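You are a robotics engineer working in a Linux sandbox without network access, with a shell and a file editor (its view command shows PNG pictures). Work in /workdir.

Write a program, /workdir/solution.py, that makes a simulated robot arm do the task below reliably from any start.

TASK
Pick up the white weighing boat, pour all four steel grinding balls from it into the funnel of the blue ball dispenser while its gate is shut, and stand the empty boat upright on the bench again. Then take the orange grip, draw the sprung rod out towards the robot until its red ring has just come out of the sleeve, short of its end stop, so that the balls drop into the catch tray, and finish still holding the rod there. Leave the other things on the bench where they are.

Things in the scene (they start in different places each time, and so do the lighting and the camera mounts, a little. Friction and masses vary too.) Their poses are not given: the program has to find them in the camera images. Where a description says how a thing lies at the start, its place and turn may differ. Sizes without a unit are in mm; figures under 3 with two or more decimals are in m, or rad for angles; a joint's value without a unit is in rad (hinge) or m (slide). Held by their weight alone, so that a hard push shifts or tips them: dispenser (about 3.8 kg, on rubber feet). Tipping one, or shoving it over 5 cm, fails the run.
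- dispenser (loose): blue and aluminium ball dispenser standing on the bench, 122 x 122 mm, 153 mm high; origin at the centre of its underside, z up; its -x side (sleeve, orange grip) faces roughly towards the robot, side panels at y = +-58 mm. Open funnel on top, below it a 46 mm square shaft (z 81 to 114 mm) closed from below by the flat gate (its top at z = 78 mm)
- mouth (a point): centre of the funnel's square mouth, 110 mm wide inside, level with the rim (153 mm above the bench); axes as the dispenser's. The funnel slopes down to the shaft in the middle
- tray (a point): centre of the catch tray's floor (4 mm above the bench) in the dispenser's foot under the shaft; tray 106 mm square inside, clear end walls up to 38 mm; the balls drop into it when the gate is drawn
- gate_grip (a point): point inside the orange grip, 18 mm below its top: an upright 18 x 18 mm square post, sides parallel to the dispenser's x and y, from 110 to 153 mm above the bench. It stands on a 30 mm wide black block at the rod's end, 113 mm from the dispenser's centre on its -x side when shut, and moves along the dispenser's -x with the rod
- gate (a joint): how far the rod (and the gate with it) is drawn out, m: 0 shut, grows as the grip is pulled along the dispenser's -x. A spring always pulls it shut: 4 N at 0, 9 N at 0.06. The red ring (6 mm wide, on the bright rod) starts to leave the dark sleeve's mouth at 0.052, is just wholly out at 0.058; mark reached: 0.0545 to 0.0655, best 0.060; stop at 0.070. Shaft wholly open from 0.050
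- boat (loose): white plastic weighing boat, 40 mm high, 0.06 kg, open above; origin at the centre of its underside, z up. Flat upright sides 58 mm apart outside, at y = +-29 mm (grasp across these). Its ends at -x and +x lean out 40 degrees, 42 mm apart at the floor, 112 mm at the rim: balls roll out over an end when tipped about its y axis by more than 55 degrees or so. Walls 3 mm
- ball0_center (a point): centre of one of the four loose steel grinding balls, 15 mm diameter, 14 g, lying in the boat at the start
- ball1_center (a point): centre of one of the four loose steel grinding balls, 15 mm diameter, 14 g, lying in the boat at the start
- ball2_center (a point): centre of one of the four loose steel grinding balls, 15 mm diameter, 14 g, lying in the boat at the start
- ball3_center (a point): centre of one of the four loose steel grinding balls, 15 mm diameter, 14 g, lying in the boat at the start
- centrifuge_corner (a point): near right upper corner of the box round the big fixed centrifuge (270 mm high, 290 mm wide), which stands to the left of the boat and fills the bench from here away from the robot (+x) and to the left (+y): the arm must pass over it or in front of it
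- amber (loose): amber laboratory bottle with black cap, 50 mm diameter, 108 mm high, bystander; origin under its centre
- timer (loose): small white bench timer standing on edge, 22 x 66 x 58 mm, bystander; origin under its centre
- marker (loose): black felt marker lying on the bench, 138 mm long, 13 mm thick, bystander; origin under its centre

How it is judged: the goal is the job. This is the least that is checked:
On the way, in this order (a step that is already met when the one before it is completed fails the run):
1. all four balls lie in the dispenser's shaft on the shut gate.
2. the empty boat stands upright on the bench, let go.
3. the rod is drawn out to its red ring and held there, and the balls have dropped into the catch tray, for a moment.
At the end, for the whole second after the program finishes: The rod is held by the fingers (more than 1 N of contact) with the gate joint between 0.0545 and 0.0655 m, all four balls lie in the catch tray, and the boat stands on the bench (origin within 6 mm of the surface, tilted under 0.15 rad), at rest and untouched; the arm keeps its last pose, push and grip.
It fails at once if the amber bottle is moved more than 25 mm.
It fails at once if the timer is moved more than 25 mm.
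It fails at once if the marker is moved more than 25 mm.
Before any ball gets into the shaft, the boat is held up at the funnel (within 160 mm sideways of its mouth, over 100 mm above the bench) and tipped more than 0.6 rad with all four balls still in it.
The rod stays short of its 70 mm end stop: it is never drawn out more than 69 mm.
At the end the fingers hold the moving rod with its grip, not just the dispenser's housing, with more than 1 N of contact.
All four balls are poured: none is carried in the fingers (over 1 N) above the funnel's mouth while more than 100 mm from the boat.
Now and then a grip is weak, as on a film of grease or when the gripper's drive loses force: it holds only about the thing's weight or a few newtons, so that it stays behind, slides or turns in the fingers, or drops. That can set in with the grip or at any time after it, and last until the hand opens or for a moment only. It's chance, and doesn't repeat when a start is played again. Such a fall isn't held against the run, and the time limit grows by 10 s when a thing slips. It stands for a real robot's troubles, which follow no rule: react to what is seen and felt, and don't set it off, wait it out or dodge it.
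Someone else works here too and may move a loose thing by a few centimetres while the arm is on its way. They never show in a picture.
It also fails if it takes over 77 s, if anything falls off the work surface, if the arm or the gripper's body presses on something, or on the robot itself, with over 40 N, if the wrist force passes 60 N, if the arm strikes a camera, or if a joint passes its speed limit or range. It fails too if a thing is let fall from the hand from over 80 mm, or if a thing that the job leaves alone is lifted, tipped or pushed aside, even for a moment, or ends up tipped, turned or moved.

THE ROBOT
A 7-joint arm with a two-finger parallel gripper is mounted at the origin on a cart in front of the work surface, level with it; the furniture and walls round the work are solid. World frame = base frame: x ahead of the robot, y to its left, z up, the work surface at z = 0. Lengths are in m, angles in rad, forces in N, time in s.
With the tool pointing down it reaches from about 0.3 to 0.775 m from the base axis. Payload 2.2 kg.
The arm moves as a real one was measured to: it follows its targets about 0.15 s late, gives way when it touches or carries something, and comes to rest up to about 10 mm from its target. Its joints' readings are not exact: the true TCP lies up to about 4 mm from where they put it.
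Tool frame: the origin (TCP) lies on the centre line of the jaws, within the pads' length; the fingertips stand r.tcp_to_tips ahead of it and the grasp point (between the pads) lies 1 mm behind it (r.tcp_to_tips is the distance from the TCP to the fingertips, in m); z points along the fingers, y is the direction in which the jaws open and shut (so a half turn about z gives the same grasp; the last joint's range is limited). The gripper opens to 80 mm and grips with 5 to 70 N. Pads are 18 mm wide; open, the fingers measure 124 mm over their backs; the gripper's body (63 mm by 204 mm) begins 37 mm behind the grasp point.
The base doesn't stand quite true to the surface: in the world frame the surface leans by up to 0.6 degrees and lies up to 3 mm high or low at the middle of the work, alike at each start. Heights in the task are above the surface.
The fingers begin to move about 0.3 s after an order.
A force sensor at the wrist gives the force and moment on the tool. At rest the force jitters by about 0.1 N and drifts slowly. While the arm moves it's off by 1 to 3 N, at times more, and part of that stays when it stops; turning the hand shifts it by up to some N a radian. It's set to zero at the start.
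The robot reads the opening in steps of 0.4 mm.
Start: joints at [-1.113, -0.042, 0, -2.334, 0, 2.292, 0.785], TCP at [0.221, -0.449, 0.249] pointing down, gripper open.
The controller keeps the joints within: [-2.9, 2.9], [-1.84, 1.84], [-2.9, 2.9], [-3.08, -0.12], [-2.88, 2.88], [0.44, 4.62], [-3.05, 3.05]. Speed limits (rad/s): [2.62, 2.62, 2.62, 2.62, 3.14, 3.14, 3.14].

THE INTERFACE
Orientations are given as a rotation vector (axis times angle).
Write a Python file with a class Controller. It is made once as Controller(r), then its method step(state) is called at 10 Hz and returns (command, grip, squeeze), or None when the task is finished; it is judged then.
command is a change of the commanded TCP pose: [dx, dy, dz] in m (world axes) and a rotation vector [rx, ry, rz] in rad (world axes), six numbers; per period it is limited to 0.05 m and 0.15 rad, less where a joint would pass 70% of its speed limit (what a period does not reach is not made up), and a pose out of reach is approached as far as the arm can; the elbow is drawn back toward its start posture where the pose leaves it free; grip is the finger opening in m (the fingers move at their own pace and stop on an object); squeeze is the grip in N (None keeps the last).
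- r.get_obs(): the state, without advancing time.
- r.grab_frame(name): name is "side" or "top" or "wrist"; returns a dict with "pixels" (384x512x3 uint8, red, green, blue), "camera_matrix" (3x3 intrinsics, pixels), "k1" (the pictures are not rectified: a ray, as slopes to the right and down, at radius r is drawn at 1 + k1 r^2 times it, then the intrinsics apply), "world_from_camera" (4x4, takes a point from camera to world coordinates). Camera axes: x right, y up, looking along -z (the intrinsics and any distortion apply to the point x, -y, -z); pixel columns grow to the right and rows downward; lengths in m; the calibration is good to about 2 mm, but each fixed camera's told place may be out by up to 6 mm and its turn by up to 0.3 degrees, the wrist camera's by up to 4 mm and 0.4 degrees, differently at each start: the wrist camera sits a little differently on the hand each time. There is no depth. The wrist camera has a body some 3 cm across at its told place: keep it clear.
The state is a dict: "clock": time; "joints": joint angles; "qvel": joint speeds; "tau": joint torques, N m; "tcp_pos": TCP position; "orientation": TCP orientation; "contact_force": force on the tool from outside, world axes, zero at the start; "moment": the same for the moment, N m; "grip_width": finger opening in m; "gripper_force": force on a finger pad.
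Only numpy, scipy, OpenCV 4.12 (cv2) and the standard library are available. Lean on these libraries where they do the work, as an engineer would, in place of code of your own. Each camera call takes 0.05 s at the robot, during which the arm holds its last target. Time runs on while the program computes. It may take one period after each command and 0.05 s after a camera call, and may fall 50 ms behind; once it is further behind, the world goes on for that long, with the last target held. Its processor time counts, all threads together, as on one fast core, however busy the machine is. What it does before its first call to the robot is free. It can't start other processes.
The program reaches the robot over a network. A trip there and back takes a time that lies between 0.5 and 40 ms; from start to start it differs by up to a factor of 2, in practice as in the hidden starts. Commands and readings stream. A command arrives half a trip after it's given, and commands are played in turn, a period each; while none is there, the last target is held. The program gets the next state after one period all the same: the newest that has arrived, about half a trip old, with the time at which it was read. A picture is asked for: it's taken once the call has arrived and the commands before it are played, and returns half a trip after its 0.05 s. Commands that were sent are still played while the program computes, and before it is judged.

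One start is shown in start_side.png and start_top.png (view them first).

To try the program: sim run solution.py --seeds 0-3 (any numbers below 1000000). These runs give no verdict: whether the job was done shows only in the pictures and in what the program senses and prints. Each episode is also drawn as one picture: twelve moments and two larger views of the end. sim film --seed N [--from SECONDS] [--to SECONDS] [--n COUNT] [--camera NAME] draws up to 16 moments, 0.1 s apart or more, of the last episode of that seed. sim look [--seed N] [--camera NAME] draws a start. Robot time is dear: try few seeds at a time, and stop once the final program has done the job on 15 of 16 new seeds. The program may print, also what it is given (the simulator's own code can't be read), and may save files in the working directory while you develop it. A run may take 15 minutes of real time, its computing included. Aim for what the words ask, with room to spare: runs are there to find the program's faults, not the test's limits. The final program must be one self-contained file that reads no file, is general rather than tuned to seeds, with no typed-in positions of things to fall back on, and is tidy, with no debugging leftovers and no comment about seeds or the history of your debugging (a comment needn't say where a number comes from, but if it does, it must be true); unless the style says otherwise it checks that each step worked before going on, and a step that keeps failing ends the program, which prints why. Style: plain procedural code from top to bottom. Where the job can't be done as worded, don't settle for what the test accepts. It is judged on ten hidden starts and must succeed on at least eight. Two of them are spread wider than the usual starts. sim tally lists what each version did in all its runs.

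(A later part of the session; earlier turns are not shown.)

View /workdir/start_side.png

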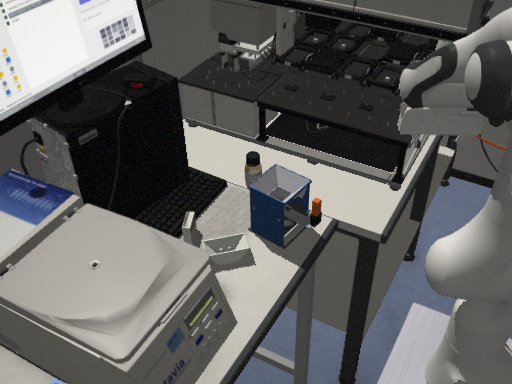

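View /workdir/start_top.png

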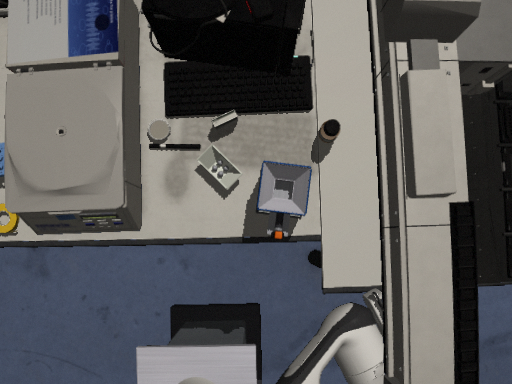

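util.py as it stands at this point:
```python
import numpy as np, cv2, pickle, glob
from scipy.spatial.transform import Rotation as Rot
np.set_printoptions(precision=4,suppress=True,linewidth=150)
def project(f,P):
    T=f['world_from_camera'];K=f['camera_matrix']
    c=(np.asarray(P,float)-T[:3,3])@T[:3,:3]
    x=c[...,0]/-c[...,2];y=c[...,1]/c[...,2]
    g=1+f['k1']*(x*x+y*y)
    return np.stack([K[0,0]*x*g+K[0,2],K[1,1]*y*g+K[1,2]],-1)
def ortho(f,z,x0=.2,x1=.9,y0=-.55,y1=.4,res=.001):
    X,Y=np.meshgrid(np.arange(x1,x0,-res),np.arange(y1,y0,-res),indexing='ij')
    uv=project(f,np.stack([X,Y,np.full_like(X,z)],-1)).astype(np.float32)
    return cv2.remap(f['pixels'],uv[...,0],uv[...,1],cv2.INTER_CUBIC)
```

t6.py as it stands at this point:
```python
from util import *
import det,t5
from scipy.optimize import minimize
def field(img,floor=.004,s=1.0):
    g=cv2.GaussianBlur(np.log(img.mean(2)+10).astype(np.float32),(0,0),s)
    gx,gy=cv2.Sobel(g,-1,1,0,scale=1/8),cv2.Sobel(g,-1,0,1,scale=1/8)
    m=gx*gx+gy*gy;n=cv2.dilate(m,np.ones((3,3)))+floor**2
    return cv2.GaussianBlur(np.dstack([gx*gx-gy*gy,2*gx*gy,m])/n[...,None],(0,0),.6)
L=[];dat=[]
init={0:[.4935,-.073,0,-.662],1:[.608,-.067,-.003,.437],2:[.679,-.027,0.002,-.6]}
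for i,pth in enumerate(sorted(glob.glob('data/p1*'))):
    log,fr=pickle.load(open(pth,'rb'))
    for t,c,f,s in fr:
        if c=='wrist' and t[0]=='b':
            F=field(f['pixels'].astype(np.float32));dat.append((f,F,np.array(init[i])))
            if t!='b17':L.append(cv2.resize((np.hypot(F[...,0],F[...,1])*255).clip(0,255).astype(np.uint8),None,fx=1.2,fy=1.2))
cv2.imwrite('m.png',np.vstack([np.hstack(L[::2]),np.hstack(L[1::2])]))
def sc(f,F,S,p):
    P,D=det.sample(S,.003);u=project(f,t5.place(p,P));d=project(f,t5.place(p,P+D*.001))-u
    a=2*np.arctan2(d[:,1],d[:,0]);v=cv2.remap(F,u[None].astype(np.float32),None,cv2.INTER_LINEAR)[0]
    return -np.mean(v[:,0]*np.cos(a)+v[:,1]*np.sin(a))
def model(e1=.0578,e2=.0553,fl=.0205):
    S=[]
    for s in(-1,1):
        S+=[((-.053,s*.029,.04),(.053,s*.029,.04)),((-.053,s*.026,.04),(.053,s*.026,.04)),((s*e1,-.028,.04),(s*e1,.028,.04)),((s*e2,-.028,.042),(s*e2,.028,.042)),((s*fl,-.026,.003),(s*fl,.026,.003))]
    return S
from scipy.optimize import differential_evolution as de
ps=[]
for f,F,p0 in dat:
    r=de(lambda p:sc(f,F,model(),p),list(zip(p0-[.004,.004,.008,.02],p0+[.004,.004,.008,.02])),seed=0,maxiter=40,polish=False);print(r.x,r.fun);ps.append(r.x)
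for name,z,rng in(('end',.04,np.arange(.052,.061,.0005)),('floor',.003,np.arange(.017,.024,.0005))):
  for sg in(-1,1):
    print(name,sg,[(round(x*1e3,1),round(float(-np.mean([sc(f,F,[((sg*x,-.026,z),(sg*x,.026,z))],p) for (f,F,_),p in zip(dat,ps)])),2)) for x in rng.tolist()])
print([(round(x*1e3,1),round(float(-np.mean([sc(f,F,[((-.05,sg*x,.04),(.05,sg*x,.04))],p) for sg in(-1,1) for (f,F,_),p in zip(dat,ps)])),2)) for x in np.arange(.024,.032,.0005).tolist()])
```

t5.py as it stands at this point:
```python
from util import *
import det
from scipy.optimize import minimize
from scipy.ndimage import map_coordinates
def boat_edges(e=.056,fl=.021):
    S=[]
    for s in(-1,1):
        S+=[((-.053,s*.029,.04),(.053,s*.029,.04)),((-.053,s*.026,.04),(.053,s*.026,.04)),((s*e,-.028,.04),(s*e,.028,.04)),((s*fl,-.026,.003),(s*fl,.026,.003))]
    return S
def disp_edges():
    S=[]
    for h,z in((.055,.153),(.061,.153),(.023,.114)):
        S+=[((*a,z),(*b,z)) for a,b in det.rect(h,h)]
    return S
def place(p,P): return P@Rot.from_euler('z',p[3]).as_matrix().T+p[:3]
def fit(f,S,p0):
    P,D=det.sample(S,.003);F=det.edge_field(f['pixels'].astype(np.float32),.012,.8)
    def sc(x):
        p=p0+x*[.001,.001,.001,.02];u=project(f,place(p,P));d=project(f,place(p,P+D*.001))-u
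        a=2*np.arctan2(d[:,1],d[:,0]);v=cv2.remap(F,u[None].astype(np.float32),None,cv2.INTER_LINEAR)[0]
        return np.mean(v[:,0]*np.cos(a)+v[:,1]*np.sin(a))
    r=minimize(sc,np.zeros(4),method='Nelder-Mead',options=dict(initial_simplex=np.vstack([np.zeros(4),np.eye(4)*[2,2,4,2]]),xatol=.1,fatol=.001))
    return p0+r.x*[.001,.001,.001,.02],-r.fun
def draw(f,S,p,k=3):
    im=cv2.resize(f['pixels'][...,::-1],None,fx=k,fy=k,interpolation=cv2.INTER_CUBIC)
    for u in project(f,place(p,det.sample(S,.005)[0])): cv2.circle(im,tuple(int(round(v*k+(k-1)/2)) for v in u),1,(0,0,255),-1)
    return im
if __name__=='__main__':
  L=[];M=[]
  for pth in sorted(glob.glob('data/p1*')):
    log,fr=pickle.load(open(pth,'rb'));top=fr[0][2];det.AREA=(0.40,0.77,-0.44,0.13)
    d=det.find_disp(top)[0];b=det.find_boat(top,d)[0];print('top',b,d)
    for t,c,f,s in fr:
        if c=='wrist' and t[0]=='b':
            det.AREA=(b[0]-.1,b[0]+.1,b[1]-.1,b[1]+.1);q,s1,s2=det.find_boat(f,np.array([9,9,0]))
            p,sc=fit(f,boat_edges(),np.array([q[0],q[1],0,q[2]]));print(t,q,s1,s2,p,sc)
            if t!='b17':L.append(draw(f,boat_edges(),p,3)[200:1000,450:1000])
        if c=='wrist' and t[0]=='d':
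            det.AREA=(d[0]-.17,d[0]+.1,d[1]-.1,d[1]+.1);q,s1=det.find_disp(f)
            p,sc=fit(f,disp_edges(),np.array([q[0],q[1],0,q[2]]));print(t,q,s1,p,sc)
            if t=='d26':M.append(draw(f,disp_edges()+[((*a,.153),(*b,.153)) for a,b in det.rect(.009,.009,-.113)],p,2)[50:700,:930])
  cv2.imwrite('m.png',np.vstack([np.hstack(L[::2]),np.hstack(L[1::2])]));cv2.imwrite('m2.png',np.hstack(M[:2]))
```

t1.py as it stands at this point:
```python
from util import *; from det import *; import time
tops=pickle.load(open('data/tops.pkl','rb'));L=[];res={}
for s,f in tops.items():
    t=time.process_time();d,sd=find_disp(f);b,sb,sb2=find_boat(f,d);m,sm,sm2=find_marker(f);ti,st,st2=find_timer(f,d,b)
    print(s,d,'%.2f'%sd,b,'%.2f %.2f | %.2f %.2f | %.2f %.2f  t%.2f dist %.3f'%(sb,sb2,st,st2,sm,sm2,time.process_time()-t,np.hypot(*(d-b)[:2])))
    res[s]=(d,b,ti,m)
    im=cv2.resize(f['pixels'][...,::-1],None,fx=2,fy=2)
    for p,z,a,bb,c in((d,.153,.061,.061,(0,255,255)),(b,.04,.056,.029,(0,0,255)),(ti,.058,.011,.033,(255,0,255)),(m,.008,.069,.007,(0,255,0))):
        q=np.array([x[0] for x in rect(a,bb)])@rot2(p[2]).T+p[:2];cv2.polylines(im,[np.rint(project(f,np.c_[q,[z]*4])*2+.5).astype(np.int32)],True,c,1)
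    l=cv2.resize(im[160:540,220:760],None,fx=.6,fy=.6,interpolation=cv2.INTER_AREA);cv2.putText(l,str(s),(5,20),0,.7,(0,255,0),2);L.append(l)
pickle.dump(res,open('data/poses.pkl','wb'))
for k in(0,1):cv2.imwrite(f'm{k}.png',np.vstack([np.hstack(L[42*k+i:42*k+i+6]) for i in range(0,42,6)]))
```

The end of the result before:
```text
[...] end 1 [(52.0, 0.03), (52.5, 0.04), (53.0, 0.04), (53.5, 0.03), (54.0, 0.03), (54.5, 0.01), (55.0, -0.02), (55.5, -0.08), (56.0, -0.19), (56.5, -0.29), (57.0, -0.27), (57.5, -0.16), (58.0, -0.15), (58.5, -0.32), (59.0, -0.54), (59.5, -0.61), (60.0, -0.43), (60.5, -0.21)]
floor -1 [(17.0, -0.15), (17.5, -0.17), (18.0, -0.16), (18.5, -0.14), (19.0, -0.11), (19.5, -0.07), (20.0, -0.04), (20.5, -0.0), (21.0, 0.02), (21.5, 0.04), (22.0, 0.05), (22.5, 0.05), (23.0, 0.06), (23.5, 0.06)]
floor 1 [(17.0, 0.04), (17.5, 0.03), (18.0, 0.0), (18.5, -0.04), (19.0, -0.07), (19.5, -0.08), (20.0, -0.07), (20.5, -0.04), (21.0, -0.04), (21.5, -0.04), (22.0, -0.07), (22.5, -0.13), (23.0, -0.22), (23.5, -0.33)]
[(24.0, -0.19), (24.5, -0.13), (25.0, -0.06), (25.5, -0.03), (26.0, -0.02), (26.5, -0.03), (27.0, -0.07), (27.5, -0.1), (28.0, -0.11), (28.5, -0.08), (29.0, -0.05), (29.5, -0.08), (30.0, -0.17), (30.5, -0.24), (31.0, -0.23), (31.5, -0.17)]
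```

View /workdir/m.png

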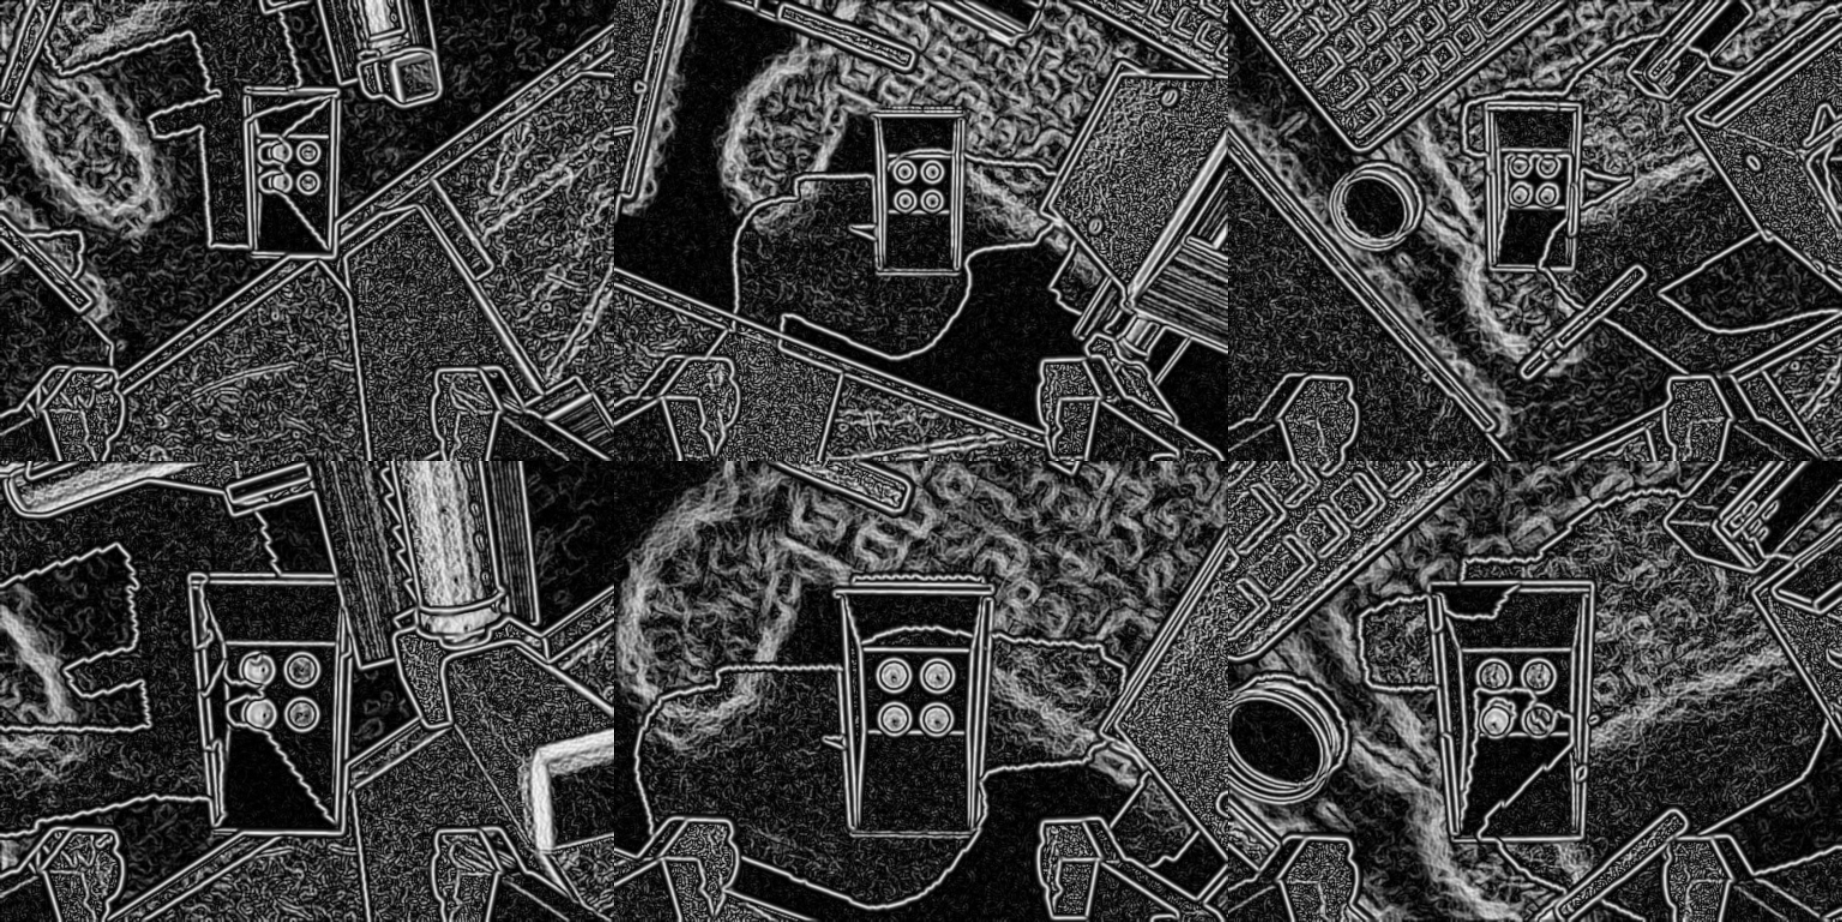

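```bash
cd /workdir; sed -i 's/return -np.mean(v/return np.mean(v/' t6.py; python t6.py
```

```text
[ 0.4934 -0.0746  0.0032 -0.6663] -0.5833141108142642
[ 0.4933 -0.0747  0.0027 -0.6657] -0.5574929587835659
[ 0.4936 -0.0751  0.0029 -0.6632] -0.5243866336079022
[ 0.6087 -0.0677 -0.011   0.4317] -0.5522116872860763
[ 0.6097 -0.0661 -0.0007  0.4317] -0.5765869403772446
[ 0.6101 -0.0661 -0.0004  0.4321] -0.5806510236246117
[ 0.6794 -0.0265  0.0032 -0.6016] -0.5458225829253505
[ 0.6813 -0.0283  0.0052 -0.598 ] -0.5561318259049357
[ 0.6815 -0.0287  0.0052 -0.5984] -0.5552064748957897
end -1 [(52.0, 0.0), (52.5, 0.03), (53.0, 0.07), (53.5, 0.13), (54.0, 0.2), (54.5, 0.26), (55.0, 0.3), (55.5, 0.33), (56.0, 0.42), (56.5, 0.55), (57.0, 0.59), (57.5, 0.51), (58.0, 0.34), (58.5, 0.19), (59.0, 0.13), (59.5, 0.11), (60.0, 0.1), (60.5, 0.1)]
end 1 [(52.0, 0.05), (52.5, 0.08), (53.0, 0.1), (53.5, 0.14), (54.0, 0.29), (54.5, 0.54), (55.0, 0.66), (55.5, 0.51), (56.0, 0.29), (56.5, 0.26), (57.0, 0.41), (57.5, 0.5), (58.0, 0.36), (58.5, 0.15), (59.0, 0.07), (59.5, 0.1), (60.0, 0.13), (60.5, 0.1)]
floor -1 [(17.0, -0.21), (17.5, -0.17), (18.0, -0.13), (18.5, -0.09), (19.0, -0.03), (19.5, 0.02), (20.0, 0.07), (20.5, 0.11), (21.0, 0.16), (21.5, 0.19), (22.0, 0.22), (22.5, 0.23), (23.0, 0.22), (23.5, 0.21)]
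floor 1 [(17.0, 0.13), (17.5, 0.11), (18.0, 0.1), (18.5, 0.11), (19.0, 0.17), (19.5, 0.25), (20.0, 0.33), (20.5, 0.42), (21.0, 0.53), (21.5, 0.55), (22.0, 0.45), (22.5, 0.29), (23.0, 0.17), (23.5, 0.1)]
[(24.0, 0.27), (24.5, 0.29), (25.0, 0.36), (25.5, 0.55), (26.0, 0.68), (26.5, 0.56), (27.0, 0.31), (27.5, 0.17), (28.0, 0.23), (28.5, 0.44), (29.0, 0.65), (29.5, 0.63), (30.0, 0.42), (30.5, 0.22), (31.0, 0.1), (31.5, 0.05)]
```

```bash
cd /workdir; cat > solution.py <<'E'
"""Pour the four balls from the weighing boat into the dispenser, then draw its rod.

The job is one generator, job(), at the end of the file: it yields a robot command per period.
A thing's pose is (x, y, z, yaw). A hand pose is (x, y, z, yaw, tip, lean): pointing down, turned
by yaw, tipped about the jaws' axis, and leant about the world's x axis, wrist to the right.
"""
from types import SimpleNamespace

import cv2
import numpy as np
from scipy.ndimage import convolve1d
from scipy.optimize import minimize
from scipy.spatial.transform import Rotation

WORK_AREA = (0.40, 0.77, -0.45, 0.13)   # x and y range searched for loose things
PERIOD = 0.1
LAG = 0.19                              # from a command to the reading that shows it
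HOVER = 0.245                           # TCP height at which the hand clears everything
OPEN = 0.08

BOAT_WIDTH, BOAT_HEIGHT, BOAT_LIP = 0.058, 0.040, 0.056
BALL_RADIUS = 0.0075
RIM_HEIGHT, GATE_HEIGHT, POST_X = 0.153, 0.078, -0.113

PINCH_OPENING, PINCH_HEIGHT = 0.044, 0.031
POST_OPENING, POST_HEIGHT = 0.038, 0.136
GRASP_ROOM = 0.009                      # least clearance for taking the boat where it stands
FULL_TIP = np.radians(74)
DRAW = 0.060


class GiveUp(Exception):
    """The job cannot be finished; the text says why."""


# ---------------------------------------------------------------- geometry

def place(pose, points):
    """Points given in a thing's frame, in the world; many poses give one set of points each."""
    pose, points = np.asarray(pose, float), np.asarray(points, float)
    if pose.ndim > 1:
        pose = pose[..., None, :]
    c, s = np.cos(pose[..., 3]), np.sin(pose[..., 3])
    x, y, z = np.moveaxis(points, -1, 0)
    return np.stack([pose[..., 0] + c * x - s * y, pose[..., 1] + s * x + c * y, pose[..., 2] + z], -1)


def grid(*axes):
    """Every combination of the axes' values, one per row."""
    return np.stack(np.meshgrid(*axes, indexing="ij"), -1).reshape(-1, len(axes)).astype(float)


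def rectangle(half_x, half_y, z, centre_x=0.0):
    corners = [(centre_x + i * half_x, j * half_y, z) for i, j in ((-1, -1), (1, -1), (1, 1), (-1, 1))]
    return [(corners[i - 1], corners[i]) for i in range(4)]


def along(segments, step):
    """Points spread along line segments, and the segments' direction at each."""
    points, directions = [], []
    for a, b in np.array(segments, float):
        length = np.linalg.norm(b - a)
        n = max(2, int(length / step))
        points.append(a + np.outer((np.arange(n) + 0.5) / n, b - a))
        directions.append(np.tile((b - a) / length, (n, 1)))
    return np.vstack(points), np.vstack(directions)


def hand_rotation(pose):
    yaw, tip, lean = np.moveaxis(np.asarray(pose)[..., 3:], -1, 0)
    return Rotation.from_euler("XZY", np.stack([lean, yaw, -tip], -1)) * Rotation.from_rotvec([np.pi, 0, 0])


def reachable_yaw(yaw, x, y):
    """The yaw, give or take whole turns, nearest the middle of the last joint's range at (x, y)."""
    middle = np.arctan2(y, x) + np.pi / 4
    return middle + (yaw - middle + np.pi) % (2 * np.pi) - np.pi


# ---------------------------------------------------------------- vision

BOAT_RIM = rectangle(BOAT_LIP, 0.0275, BOAT_HEIGHT)
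BOAT_FLOOR = [((x, -0.025, 0.003), (x, 0.025, 0.003)) for x in (-0.0216, 0.0216)]
BOAT_EDGES = ([((-0.053, y, 0.04), (0.053, y, 0.04)) for y in (-0.029, -0.026, 0.026, 0.029)]
              + [((s * x, -0.028, z), (s * x, 0.028, z))
                 for s in (-1, 1) for x, z in ((0.0549, 0.041), (0.0571, 0.039))] + BOAT_FLOOR)
DISPENSER_EDGES = (rectangle(0.0565, 0.0565, RIM_HEIGHT) + rectangle(0.0595, 0.0595, RIM_HEIGHT)
                   + rectangle(0.023, 0.023, 0.114) + 2 * rectangle(0.009, 0.009, RIM_HEIGHT - 0.001, POST_X))
CELL = 0.002                            # cell size of the plan views


def project(frame, points):
    """Pixel coordinates of world points."""
    camera, k = frame["world_from_camera"], frame["camera_matrix"]
    local = (points - camera[:3, 3]) @ camera[:3, :3]
    slopes = local[..., :2] * (1, -1) / np.maximum(-local[..., 2:], 1e-3)
    radius2 = np.minimum((slopes ** 2).sum(-1, keepdims=True), 1.0)
    return (slopes * (1 + frame["k1"] * radius2) * (k[0, 0], k[1, 1]) + k[:2, 2]).astype(np.float32)


def seen_from(frame, position, rotation=Rotation.identity()):
    """The same picture, with its camera given in the frame at this position and rotation."""
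    to_local = np.eye(4)
    to_local[:3, :3] = rotation.inv().as_matrix()
    to_local[:3, 3] = -rotation.inv().apply(position)
    return dict(frame, world_from_camera=to_local @ frame["world_from_camera"])


def cells(area, cell=CELL):
    return np.meshgrid(np.arange(area[0], area[1], cell), np.arange(area[2], area[3], cell))


def around(pose, reach):
    return pose[0] - reach, pose[0] + reach, pose[1] - reach, pose[1] + reach


def plan_view(frame, area, z, cell=CELL):
    """The picture as it falls on the level plane at height z; x runs along the rows."""
    x, y = cells(area, cell)
    pixels = project(frame, np.dstack([x, y, np.full_like(x, z)]))
    return cv2.remap(frame["pixels"].astype(np.float32), pixels, None, cv2.INTER_LINEAR,
                     borderValue=(128, 128, 128))


def covers(area, pose, half_x, half_y):
    """Mask of the plan view's cells within a rectangle at the pose."""
    x, y = cells(area)
    c, s, x, y = np.cos(pose[3]), np.sin(pose[3]), x - pose[0], y - pose[1]
    return (np.abs(c * x + s * y) < half_x) & (np.abs(c * y - s * x) < half_y)


def log_grey(image):
    return np.log(cv2.cvtColor(image.astype(np.float32), cv2.COLOR_RGB2GRAY) + 10)


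def edge_field(image, faintest, blur):
    """Edge directions as (cos, sin) of twice their angle, about 1 long whatever the contrast."""
    grey = cv2.GaussianBlur(log_grey(image), (0, 0), blur)
    gx, gy = cv2.Sobel(grey, -1, 1, 0, scale=1 / 8), cv2.Sobel(grey, -1, 0, 1, scale=1 / 8)
    norm = cv2.dilate(gx * gx + gy * gy, np.ones((3, 3))) + faintest ** 2
    return cv2.GaussianBlur(cv2.merge([(gy * gy - gx * gx) / norm, -2 * gx * gy / norm]), (0, 0), 0.6)


def mean_over(image, points, weights=1.0, cell=CELL):
    """For each cell, the weighted mean of the image at the points set off from it."""
    index = np.rint(points[:, :2] / cell).astype(int)
    half = np.abs(index).max(0)
    kernel = np.zeros(2 * half[::-1] + 1, np.float32)
    np.add.at(kernel, tuple((index + half).T[::-1]), weights)
    return cv2.filter2D(image, -1, kernel / len(points), borderType=cv2.BORDER_CONSTANT)


def match_edges(field, points, angles, cell=CELL):
    return (mean_over(field[..., 0], points, np.cos(2 * angles), cell)
            + mean_over(field[..., 1], points, np.sin(2 * angles), cell))


def match_outline(field, segments, yaws):
    """How well edges follow the segments, for every yaw and cell."""
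    points, directions = along(segments, CELL / 2)
    angles = np.arctan2(directions[:, 1], directions[:, 0])
    return np.array([match_edges(field, place((0, 0, 0, yaw), points), angles + yaw) for yaw in yaws])


def match_stripes(image, segments, yaws):
    """The image's mean along the segments, for every yaw and cell."""
    points = along(segments, CELL / 2)[0]
    return np.array([mean_over(image, place((0, 0, 0, yaw), points)) for yaw in yaws])


def match_circle(field, radius, cell=CELL):
    angles = np.linspace(0, 2 * np.pi, 96, endpoint=False)
    return match_edges(field, radius * np.c_[np.cos(angles), np.sin(angles)], angles + np.pi / 2, cell)


def peak(scores, area, yaws):
    k, row, column = np.unravel_index(scores.argmax(), scores.shape)
    return np.array([area[0] + column * CELL, area[2] + row * CELL, 0.0, yaws[k]]), float(scores.max())


def find_dispenser(frames, area, yaws):
    """By its thin blue rim and the orange top of its grip. A full view scores about 1."""
    scores = 0
    for frame in frames:
        red, green, blue = cv2.split(plan_view(frame, area, RIM_HEIGHT))
        tint = (blue - red) / (red + green + blue + 30)
        rim = cv2.morphologyEx(np.clip(4 * tint, 0, 1), cv2.MORPH_TOPHAT, np.ones((15, 15)))
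        orange = np.clip(-tint / 0.15 - 1, 0, 1)
        scores = (scores + match_stripes(rim, rectangle(0.058, 0.058, 0), yaws)
                  + 0.4 * match_stripes(orange, rectangle(0.005, 0.005, 0, POST_X), yaws))
    return peak(scores, area, yaws)


def find_boat(frame, area, yaws, dispenser):
    """By its rim, the ends of its floor and the round balls on it."""
    rim, floor = (edge_field(plan_view(frame, area, z), 0.008, 0.7) for z in (BOAT_HEIGHT, 0.007))
    rim[covers(area, dispenser, 0.066, 0.066)] = 0
    balls = cv2.blur(cv2.dilate(match_circle(floor, BALL_RADIUS), np.ones((9, 9))), (13, 13))
    scores = match_outline(cv2.GaussianBlur(rim, (0, 0), 0.7), BOAT_RIM, yaws) + 0.7 * balls
    return peak(scores + 0.15 * match_outline(floor, BOAT_FLOOR, yaws), area, yaws)


def find_bystanders(frame, boat, dispenser):
    """Poses of the timer (white oblong), the marker (black stripe) and the bottle (black cap)."""
    yaws = np.radians(np.arange(-90, 90, 6))
    taken = (covers(WORK_AREA, boat, 0.062, 0.034) | covers(WORK_AREA, dispenser, 0.068, 0.068)
             | covers(WORK_AREA, np.r_[place(dispenser, (-0.1, 0, 0)), dispenser[3]], 0.04, 0.032))

    def darkness(z, size):
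        grey = log_grey(plan_view(frame, WORK_AREA, z))
        return cv2.morphologyEx(grey, cv2.MORPH_BLACKHAT, np.ones((size, size))) * ~taken

    marker = peak(match_stripes(darkness(0.008, 11), rectangle(0.068, 0.003, 0), yaws), WORK_AREA, yaws)[0]
    taken |= covers(WORK_AREA, marker, 0.078, 0.014)
    cap = peak(cv2.GaussianBlur(darkness(0.108, 27), (0, 0), 6)[None], WORK_AREA, [0])[0]
    field = edge_field(plan_view(frame, WORK_AREA, 0.058), 0.03, 0.7) * ~taken[..., None]
    outline = rectangle(0.011, 0.033, 0) + [((x, -0.03, 0), (x, 0.03, 0)) for x in (-0.005, 0.005)]
    timer = peak(match_outline(cv2.GaussianBlur(field, (0, 0), 0.8), outline, yaws), WORK_AREA, yaws)[0]
    return timer, marker, cap


def find_centrifuge(frame):
    """The near right corner of its foot, from the edges of its right side and of its front."""
    area = (0.40, 0.85, 0.05, 0.40)
    x, y = cells(area)
    foot, top = plan_view(frame, area, 0.0), plan_view(frame, area, 0.25)
    side = sum(np.median(edge_field(view, 0.02, 0.7)[:, x[0] > 0.6, 0], axis=1) for view in (foot, top))
    row = side[y[:, 0] < 0.2].argmax()
    darkening = -np.median(np.gradient(log_grey(foot[row + 5:row + 100]), axis=1), axis=0)
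    column = np.argmax(darkening * (darkening > 0.3 * darkening[x[0] < 0.5].max()) * (x[0] < 0.5) * x[0] ** 20)
    return np.array([x[0, column], y[row, 0], 0.0, 0.0])


def edge_score(frame, field, points, directions):
    """How well the picture's edges follow these world points and directions, from -1 to 1."""
    pixels = project(frame, points)
    run = project(frame, points + 0.001 * directions) - pixels
    angles = 2 * np.arctan2(run[..., 1], run[..., 0])
    found = cv2.remap(field, pixels.reshape(-1, pixels.shape[-2], 2), None, cv2.INTER_LINEAR).reshape(pixels.shape)
    return (found[..., 0] * np.cos(angles) + found[..., 1] * np.sin(angles)).mean(-1)


def climb(score, start, steps):
    """The local maximum of the score near the start, and its height."""
    simplex = np.vstack([np.zeros(len(steps)), np.eye(len(steps))])
    result = minimize(lambda u: -score(start + u * steps), simplex[0], method="Nelder-Mead",
                      options=dict(initial_simplex=simplex, xatol=0.1, fatol=0.002, maxfev=120))
    return start + result.x * steps, -result.fun


def refine(frame, segments, guess):
    """Fit a standing thing's edges to a close picture, height included."""
    field = edge_field(frame["pixels"], 0.004, 1.0)
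    points, directions = along(segments, 0.004)

    def score(poses):
        fit = edge_score(frame, field, place(poses, points), place(poses * (0, 0, 0, 1), directions))
        return fit - 0.02 * (poses[..., 2] / 0.008) ** 2

    shifts = np.arange(-0.003, 0.0031, 0.001)
    starts = guess + grid(shifts, shifts, [0], (-0.03, 0, 0.03))
    sight = guess[:3] + (0, 0, points[:, 2].max()) - frame["world_from_camera"][:3, 3]
    starts = np.vstack([starts + np.r_[sight * dz / sight[2], 0] for dz in (-0.004, 0, 0.004)])
    return climb(score, starts[score(starts).argmax()], np.array([0.001, 0.001, 0.002, 0.01]))


def count_balls(frame, area, z):
    """The number of balls whose centres lie at height z within the area."""
    cell, rim = 0.0006, 20
    wider = np.array(area) + np.array([-1, 1, -1, 1]) * rim * cell
    field = edge_field(plan_view(frame, wider, z, cell), 0.004, 1.2)
    scores = match_circle(field, BALL_RADIUS * 1.03, cell)[rim:-rim, rim:-rim].copy()
    found = []
    for _ in range(5):
        _, best, _, where = cv2.minMaxLoc(scores)
        found.append(round(best, 2))
        cv2.circle(scores, where, int(1.6 * BALL_RADIUS / cell), 0, -1)
    print("balls", found)
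    return sum(f > 0.3 for f in found)


# ---------------------------------------------------------------- clearance and planning

BOAT_OUTLINE = along(rectangle(0.057, 0.029, 0.005), 0.008)[0]


def obstacles(scene):
    """Upright boxes (pose, half x, half y, height); the last two are the overhanging rod and grip."""
    def part(pose, x, y, *size):
        return (*place(pose, (x, y, 0))[:2], pose[3], *size)

    return [part(scene.centrifuge, 0.3, 0.145, 0.3, 0.145, 0.27), part(scene.timer, 0, 0, 0.012, 0.034, 0.056),
            part(scene.marker, 0, 0, 0.07, 0.008, 0.013), part(scene.bottle, 0, 0, 0.025, 0.025, 0.108),
            part(scene.dispenser, 0, 0, 0.061, 0.061, RIM_HEIGHT),
            part(scene.dispenser, -0.085, 0, 0.028, 0.028, 0.112),
            part(scene.dispenser, POST_X, 0, 0.011, 0.015, RIM_HEIGHT)]


def clearance(points, radii, boxes):
    """The least distance of each set of spheres from the boxes; negative inside."""
    px, py, pz = np.moveaxis(points, -1, 0).astype(np.float32)
    least = np.inf
    for x, y, yaw, half_x, half_y, height in np.array(boxes, np.float32):
        c, s, dx, dy = np.cos(yaw), np.sin(yaw), px - x, py - y
        gaps = np.stack([np.abs(c * dx + s * dy) - half_x, np.abs(c * dy - s * dx) - half_y, pz - height])
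        outside = np.sqrt((np.maximum(gaps, 0) ** 2).sum(0))
        least = np.minimum(least, outside + np.minimum(gaps.max(0), 0))
    return (least - radii).min(-1)


def forearm_hub(poses, pointing):
    """Centre of the forearm's wrist housing, which stands out to the left of the hand."""
    flange = poses[:, :3] - 0.211 * pointing
    outward = flange * (1, 1, 0) / np.hypot(flange[:, :1], flange[:, 1:2])
    for _ in range(3):
        wrist = flange - 0.088 * outward
        reach, rise = np.hypot(wrist[:, :1], wrist[:, 1:2]), wrist[:, 2:] - 0.333
        span = np.hypot(reach, rise)
        slope = np.arctan2(rise, reach) - np.arccos(np.minimum((span ** 2 + 0.0476) / (0.786 * span), 1)) - 0.212
        forearm = np.hstack([wrist[:, :2] / reach * np.cos(slope), np.sin(slope)])
        outward = forearm - pointing * (forearm * pointing).sum(1, keepdims=True)
        outward /= np.linalg.norm(outward, axis=1, keepdims=True)
    return flange - 0.088 * outward + 0.077 * np.cross(outward, pointing)


def hand_clearance(poses, opening, scene):
    """Clearance of the hand, its camera and the wrist in each pose; nil out of the last joint's range."""
    half = opening / 2
    fingers = [(x, s * (half + y), z) for x in (-0.01, 0.01) for s in (-1, 1)
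               for y, z in ((0, 0.008), (0.014, 0.008), (0.022, -0.02))]
    body = np.vstack([grid((-0.0315, 0, 0.0315), np.linspace(-0.102, 0.102, 13), [-0.038]),
                      grid((-0.0315, 0, 0.0315), (-0.102, 0.102), [-0.11])])
    spheres = np.vstack([np.c_[fingers, np.zeros(len(fingers))], np.c_[body, np.zeros(len(body))],
                         (0.078, 0.01, -0.084, 0.026), (0, 0, -0.15, 0.047), (0.06, 0, -0.135, 0.036)])
    flat = poses.reshape(-1, 6)
    axes = hand_rotation(flat).as_matrix()
    points = flat[:, None, :3] + spheres[:, :3] @ axes.transpose(0, 2, 1)
    points = np.concatenate([points, forearm_hub(flat, axes[:, :, 2])[:, None]], 1)
    room = clearance(points, np.r_[spheres[:, 3], 0.055], obstacles(scene))
    last_joint = np.pi / 4 + np.arctan2(flat[:, 1], flat[:, 0]) - flat[:, 3]
    return np.where(np.abs(last_joint) < 2.7, room, -0.05).reshape(poses.shape[:-1])


def boat_clearance(boats, scene):
    return clearance(place(boats, BOAT_OUTLINE), 0.0, obstacles(scene)[:-2])


def cramp(room, wanted):
    """Cost of having less room than wanted."""
    return (np.maximum(wanted - room, 0) / 0.01) ** 2


def hand_poses(boats, holds):
    """The hand pose for each boat pose and each hold (x, y, z, yaw in the boat's frame, and lean)."""
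    position = place(boats, holds[:, :3])
    yaw = reachable_yaw(boats[..., None, 3] + holds[:, 3], position[..., 0], position[..., 1])
    return np.concatenate([position, np.stack([yaw, 0 * yaw, 0 * yaw + holds[:, 4]], -1)], -1)


def nearby_spots(scene, reach, turns):
    """Poses round the boat's, no nearer the bench's edge or its back than is known to be safe."""
    shifts = np.linspace(-reach, reach, 11)
    spots = scene.boat + grid(shifts, shifts, [0], turns)
    x = spots[:, 0]
    spots = spots[(x >= min(scene.boat[0], scene.centrifuge[0] + 0.02)) & (x <= max(scene.boat[0], 0.66))]
    effort = np.hypot(*(spots - scene.boat)[:, :2].T) / 0.1 + 0.3 * np.abs(spots[:, 3] - scene.boat[3])
    return spots, effort + 2 * cramp(boat_clearance(spots, scene), 0.018)


def plan_grasp(scene, yaw_now):
    """The best grasp across the boat's sides, as a hold in the boat's frame, and its clearance."""
    holds = grid((0, -0.008, 0.008), [0], (0.023, 0.027, 0.031), (0, np.pi), [0])
    poses = hand_poses(scene.boat, holds)
    room = hand_clearance(poses, OPEN, scene)
    cost = (cramp(room, 0.018) + 20 * np.abs(holds[:, 0]) + 10 * holds[:, 2]
            + 0.1 * np.abs(poses[:, 3] - yaw_now) + 10 * (room < GRASP_ROOM))
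    return holds[cost.argmin()], room[cost.argmin()]


def plan_slide(scene, yaw_now):
    """How to pinch one side wall and slide the boat to where there is room to grasp it.

    The jaws may stand askew to the wall: the boat then swings into line as they shut.
    Returns the hold, the hand pose to slide to, the boat's pose there and the least clearance.
    """
    x, side, skew, flip, lean = grid((-0.022, 0, 0.022), (-1, 1), np.radians(np.arange(-45, 46, 15)),
                                     (0, np.pi), (0, 0.12, 0.24)).T
    holds = np.c_[x, side * 0.0275, np.full_like(x, PINCH_HEIGHT), skew + flip, lean]
    inner_finger_fits = np.abs(x + side * np.sin(skew) * 0.036) < 0.027
    leans_off_bench = (lean == 0) | (side * np.cos(scene.boat[3] + skew) < 0.15)
    usable = inner_finger_fits & leans_off_bench
    holds, skew = holds[usable], skew[usable]
    starts = hand_poses(scene.boat, holds)

    def boats_under(positions, yaws, holds):
        """Boat poses that put the pinched point of the wall at these positions."""
        c, s, x, y = np.cos(yaws), np.sin(yaws), holds[..., 0], holds[..., 1]
        return np.stack([positions[..., 0] - c * x + s * y, positions[..., 1] - s * x - c * y, 0 * c, yaws], -1)

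    swing = boats_under(starts[:, None], scene.boat[3] + np.outer(skew, (0.33, 0.67, 1)), holds[:, None])
    wanted = min(0.012, boat_clearance(scene.boat, scene))
    start_cost = (cramp(hand_clearance(starts, PINCH_OPENING, scene), 0.022)
                  + 2 * cramp(boat_clearance(swing, scene).min(1), wanted)
                  + 0.6 * skew ** 2 + 2 * holds[:, 4] + 0.1 * np.abs(starts[:, 3] - yaw_now))

    spots, spot_cost = nearby_spots(scene, 0.1, np.radians(np.arange(-75, 76, 15)))
    grasps = hand_poses(spots, grid([0], [0], [0.031], (0, np.pi), [0]))
    spot_cost += cramp(np.minimum(hand_clearance(grasps, OPEN, scene).max(1), 1) + 0.003, 0.025)

    i, j = grid(np.argsort(start_cost)[:10], np.argsort(spot_cost)[:30]).astype(int).T
    turn = spots[j, 3] - scene.boat[3] - skew[i]
    ends = starts[i].copy()
    ends[:, :3] = place(spots[j], holds[i, None, :3])[:, 0]
    ends[:, 3] += turn
    share = np.linspace(0, 1, 7)
    paths = starts[i, None] + share[:, None] * (ends - starts[i])[:, None]
    boats = boats_under(paths, (scene.boat[3] + skew[i])[:, None] + np.outer(turn, share), holds[i, None])
    hand_room = hand_clearance(paths, PINCH_OPENING, scene).min(1)
    boat_room = np.minimum(boat_clearance(boats, scene).min(1), boat_clearance(swing, scene).min(1)[i])
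    near_edge = min(scene.boat[0], scene.centrifuge[0] + 0.02) - boats[..., 0].min(1)
    best = np.argmin(start_cost[i] + spot_cost[j] + cramp(hand_room, 0.018) + 2 * cramp(boat_room, wanted)
                     + cramp(-near_edge, -0.003) + 0.2 * np.abs(turn))
    return holds[i[best]], ends[best], spots[j[best]], min(hand_room[best], boat_room[best])
E
cat > t7.py <<'E'
from util import *
import solution as S,time,importlib
from types import SimpleNamespace as N
tops=pickle.load(open('data/tops.pkl','rb'));old=pickle.load(open('data/poses.pkl','rb'));L=[];scs={}
for s,f in tops.items():
    t=time.process_time()
    d,sd=S.find_dispenser([f],S.WORK_AREA,np.radians(np.arange(-60,61,3)));b,sb=S.find_boat(f,S.WORK_AREA,np.radians(np.arange(-90,90,5)),d)
    ti,m,cap=S.find_bystanders(f,b,d);c=S.find_centrifuge(f)
    o=old[s];e=[np.hypot(*(a[:2]-q[:2]))*1e3 for a,q in zip((d,b,ti,m),o)]
    print(s,'%.2f %.2f'%(sd,sb),np.round(e),cap[:2],c[:2],'%.2f'%(time.process_time()-t),'<<<' if max(e)>6 else '')
    scs[s]=dict(dispenser=d,boat=b,timer=ti,marker=m,bottle=cap,centrifuge=c)
pickle.dump(scs,open('data/scenes.pkl','wb'))
E
OMP_NUM_THREADS=1 python t7.py
```

```text
0 1.14 0.77 [0. 3. 4. 2.] [0.768 0.022] [0.464 0.132] 0.80 
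1 1.03 0.73 [ 2.  0. 70.  0.] [0.768 0.018] [0.462 0.132] 0.81 <<<
2 0.69 0.74 [0. 4. 6. 0.] [0.768 0.022] [0.466 0.132] 0.82 <<<
3 1.13 0.80 [0. 2. 3. 0.] [0.768 0.02 ] [0.464 0.132] 0.87 
4 1.09 0.82 [0. 2. 8. 0.] [0.768 0.02 ] [0.498 0.132] 0.91 <<<
5 1.12 0.79 [ 0.  4. 12.  0.] [0.768 0.018] [0.464 0.132] 0.88 <<<
6 0.91 0.73 [ 0.  3. 18.  2.] [0.768 0.022] [0.464 0.136] 0.88 <<<
7 1.13 0.73 [2. 0. 6. 2.] [0.768 0.022] [0.462 0.132] 0.88 <<<
8 1.10 0.67 [0. 4. 0. 0.] [0.768 0.022] [0.462 0.13 ] 0.87 
9 1.05 0.85 [ 2.  0. 29.  0.] [0.768 0.018] [0.462 0.136] 0.83 <<<
10 1.17 0.76 [0. 6. 2. 0.] [ 0.768 -0.214] [0.464 0.132] 0.82 <<<
11 0.62 0.77 [0. 4. 7. 0.] [ 0.768 -0.292] [0.458 0.132] 0.81 <<<
12 1.16 0.84 [0. 2. 0. 2.] [0.768 0.022] [0.466 0.134] 0.84 
13 0.83 0.90 [2. 2. 8. 0.] [0.768 0.018] [0.462 0.132] 0.85 <<<
14 1.19 0.70 [0. 4. 8. 0.] [0.768 0.022] [0.462 0.134] 0.84 <<<
15 1.00 0.71 [  0.   0. 399.   0.] [ 0.768 -0.21 ] [0.464 0.134] 0.86 <<<
16 1.27 0.79 [ 0.  0. 16.  2.] [0.768 0.02 ] [0.462 0.132] 0.84 <<<
17 0.90 0.85 [0. 0. 2. 0.] [ 0.768 -0.08 ] [0.462 0.132] 0.84 
18 1.04 0.93 [0. 2. 2. 0.] [0.768 0.02 ] [0.462 0.136] 0.83 
19 1.00 0.75 [0. 0. 8. 0.] [ 0.768 -0.254] [0.462 0.134] 0.85 <<<
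20 1.01 0.77 [  0.   0. 298.   0.] [0.768 0.024] [0.424 0.132] 0.84 <<<
21 1.07 0.80 [2. 2. 0. 0.] [ 0.664 -0.39 ] [0.464 0.134] 0.83 
22 1.04 0.68 [0. 8. 8. 2.] [0.768 0.018] [0.498 0.132] 0.87 <<<
23 0.99 0.73 [0. 4. 6. 0.] [0.768 0.02 ] [0.462 0.132] 0.88 <<<
24 1.00 0.71 [ 0.  3. 18.  0.] [0.768 0.016] [0.462 0.132] 0.90 <<<
25 0.95 0.58 [0. 0. 8. 0.] [ 0.768 -0.122] [0.46 0.13] 0.87 <<<
26 1.04 0.83 [0. 2. 8. 0.] [0.768 0.024] [0.466 0.138] 0.84 <<<
27 1.14 0.73 [0. 0. 6. 2.] [0.768 0.022] [0.464 0.132] 0.84 <<<
28 1.00 0.69 [0. 2. 8. 2.] [ 0.768 -0.258] [0.462 0.134] 0.86 <<<
29 1.08 0.81 [0. 0. 0. 0.] [0.768 0.022] [0.464 0.134] 0.85 
30 1.04 0.75 [0. 4. 0. 0.] [ 0.708 -0.356] [0.462 0.132] 0.88 
31 1.09 0.73 [ 0.  0. 24.  0.] [0.768 0.018] [0.46 0.13] 0.85 <<<
32 1.15 0.88 [0. 4. 8. 4.] [0.768 0.018] [0.498 0.132] 0.83 <<<
33 1.12 0.70 [0. 2. 8. 3.] [0.768 0.02 ] [0.464 0.134] 0.83 <<<
34 0.80 0.79 [0. 0. 0. 0.] [ 0.768 -0.092] [0.498 0.134] 0.82 
35 0.93 0.82 [0. 0. 0. 0.] [0.768 0.022] [0.464 0.132] 0.83 
36 0.97 0.80 [0. 2. 6. 0.] [0.768 0.022] [0.462 0.132] 0.83 <<<
37 0.81 0.81 [ 0.  2. 15.  2.] [0.768 0.02 ] [0.462 0.132] 0.85 <<<
38 1.20 0.83 [ 0.  3. 17.  2.] [0.768 0.02 ] [0.464 0.134] 0.85 <<<
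39 1.12 0.72 [ 0.  2. 12.  0.] [0.768 0.022] [0.466 0.134] 0.86 <<<
40 0.88 0.81 [0. 0. 6. 0.] [0.768 0.018] [0.46  0.134] 0.87 
41 0.91 0.86 [0. 2. 0. 2.] [0.768 0.022] [0.462 0.136] 0.78 
42 0.91 0.85 [ 0.  0. 30.  0.] [ 0.768 -0.184] [0.462 0.138] 0.76 <<<
43 1.04 0.75 [0. 2. 6. 0.] [0.768 0.02 ] [0.498 0.13 ] 0.74 <<<
44 1.18 0.69 [  0.   3. 288.   0.] [0.768 0.02 ] [0.464 0.136] 0.78 <<<
45 1.10 0.86 [0. 2. 6. 0.] [ 0.768 -0.278] [0.464 0.134] 0.78 <<<
46 1.15 0.75 [2. 2. 9. 0.] [0.768 0.024] [0.498 0.13 ] 0.83 <<<
47 1.15 0.80 [0. 0. 9. 2.] [0.768 0.02 ] [0.464 0.134] 0.84 <<<
48 1.07 0.77 [ 0.  3. 12.  0.] [0.768 0.022] [0.462 0.13 ] 0.87 <<<
49 1.05 0.68 [0. 2. 8. 3.] [ 0.768 -0.11 ] [0.498 0.13 ] 0.86 <<<
50 1.10 0.76 [0. 2. 4. 2.] [0.768 0.018] [0.462 0.132] 0.89 
51 1.07 0.79 [0. 2. 0. 2.] [0.768 0.02 ] [0.46  0.132] 0.90 
52 1.02 0.69 [0. 2. 6. 0.] [0.768 0.024] [0.466 0.132] 0.88 <<<
53 0.98 0.80 [ 0.  2. 22.  0.] [0.768 0.022] [0.466 0.136] 0.86 <<<
54 0.55 0.84 [0. 2. 3. 0.] [0.768 0.022] [0.462 0.13 ] 0.88 
55 1.26 0.72 [ 0.  3. 22.  0.] [0.768 0.02 ] [0.462 0.13 ] 0.90 <<<
56 1.18 0.71 [0. 2. 6. 0.] [ 0.768 -0.072] [0.464 0.132] 0.89 <<<
57 0.96 0.77 [0. 0. 7. 0.] [0.768 0.016] [0.498 0.134] 0.87 <<<
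58 0.87 0.70 [0. 3. 4. 0.] [0.768 0.018] [0.462 0.132] 0.87 
59 1.11 0.86 [0. 3. 3. 2.] [ 0.7   -0.372] [0.496 0.13 ] 0.86 
60 0.87 0.82 [0. 2. 3. 0.] [ 0.768 -0.078] [0.464 0.134] 0.87 
61 1.12 0.79 [0. 3. 7. 6.] [0.768 0.022] [0.462 0.13 ] 0.85 <<<
62 1.13 0.65 [0. 2. 8. 0.] [0.768 0.018] [0.498 0.134] 0.80 <<<
63 1.09 0.79 [0. 3. 8. 0.] [ 0.768 -0.096] [0.46 0.13] 0.81 <<<
64 1.07 0.67 [ 0.  0. 10.  0.] [ 0.768 -0.006] [0.46  0.134] 0.82 <<<
65 1.10 0.70 [0. 0. 8. 4.] [0.768 0.022] [0.464 0.132] 0.84 <<<
66 1.01 0.83 [0. 2. 0. 3.] [0.768 0.018] [0.464 0.136] 0.86 
67 0.93 0.70 [0. 2. 2. 2.] [0.768 0.016] [0.462 0.134] 0.85 
68 0.97 0.75 [ 0.  4. 15.  0.] [0.768 0.02 ] [0.462 0.134] 0.89 <<<
69 0.94 0.75 [0. 0. 2. 0.] [0.768 0.018] [0.498 0.134] 0.87 
70 1.01 0.83 [0. 0. 0. 2.] [ 0.768 -0.118] [0.498 0.13 ] 0.86 
71 0.74 0.94 [0. 0. 3. 0.] [0.768 0.018] [0.46  0.136] 0.87 
72 0.93 0.79 [0. 2. 0. 0.] [ 0.768 -0.1  ] [0.462 0.132] 0.85 
73 1.05 0.75 [0. 0. 8. 0.] [0.768 0.022] [0.46  0.132] 0.90 <<<
74 1.16 0.67 [0. 2. 7. 0.] [ 0.768 -0.21 ] [0.462 0.134] 0.87 <<<
75 1.13 0.85 [0. 2. 6. 0.] [0.768 0.02 ] [0.46  0.132] 0.88 <<<
76 1.10 0.67 [0. 2. 8. 0.] [0.768 0.024] [0.462 0.132] 0.88 <<<
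77 1.12 0.63 [0. 8. 2. 2.] [0.768 0.024] [0.464 0.134] 0.89 <<<
78 1.01 0.76 [0. 2. 8. 0.] [0.768 0.018] [0.498 0.132] 0.86 <<<
79 0.75 0.91 [2. 2. 9. 0.] [0.768 0.018] [0.464 0.136] 0.81 <<<
80 1.08 0.83 [0. 2. 8. 2.] [0.768 0.022] [0.462 0.134] 0.83 <<<
81 0.98 0.82 [0. 4. 3. 0.] [ 0.768 -0.138] [0.462 0.136] 0.89 
82 1.15 0.69 [ 0.  2. 15.  0.] [0.768 0.02 ] [0.498 0.13 ] 0.85 <<<
83 0.88 0.77 [ 0.  2. 22.  3.] [ 0.768 -0.102] [0.462 0.132] 0.85 <<<
```

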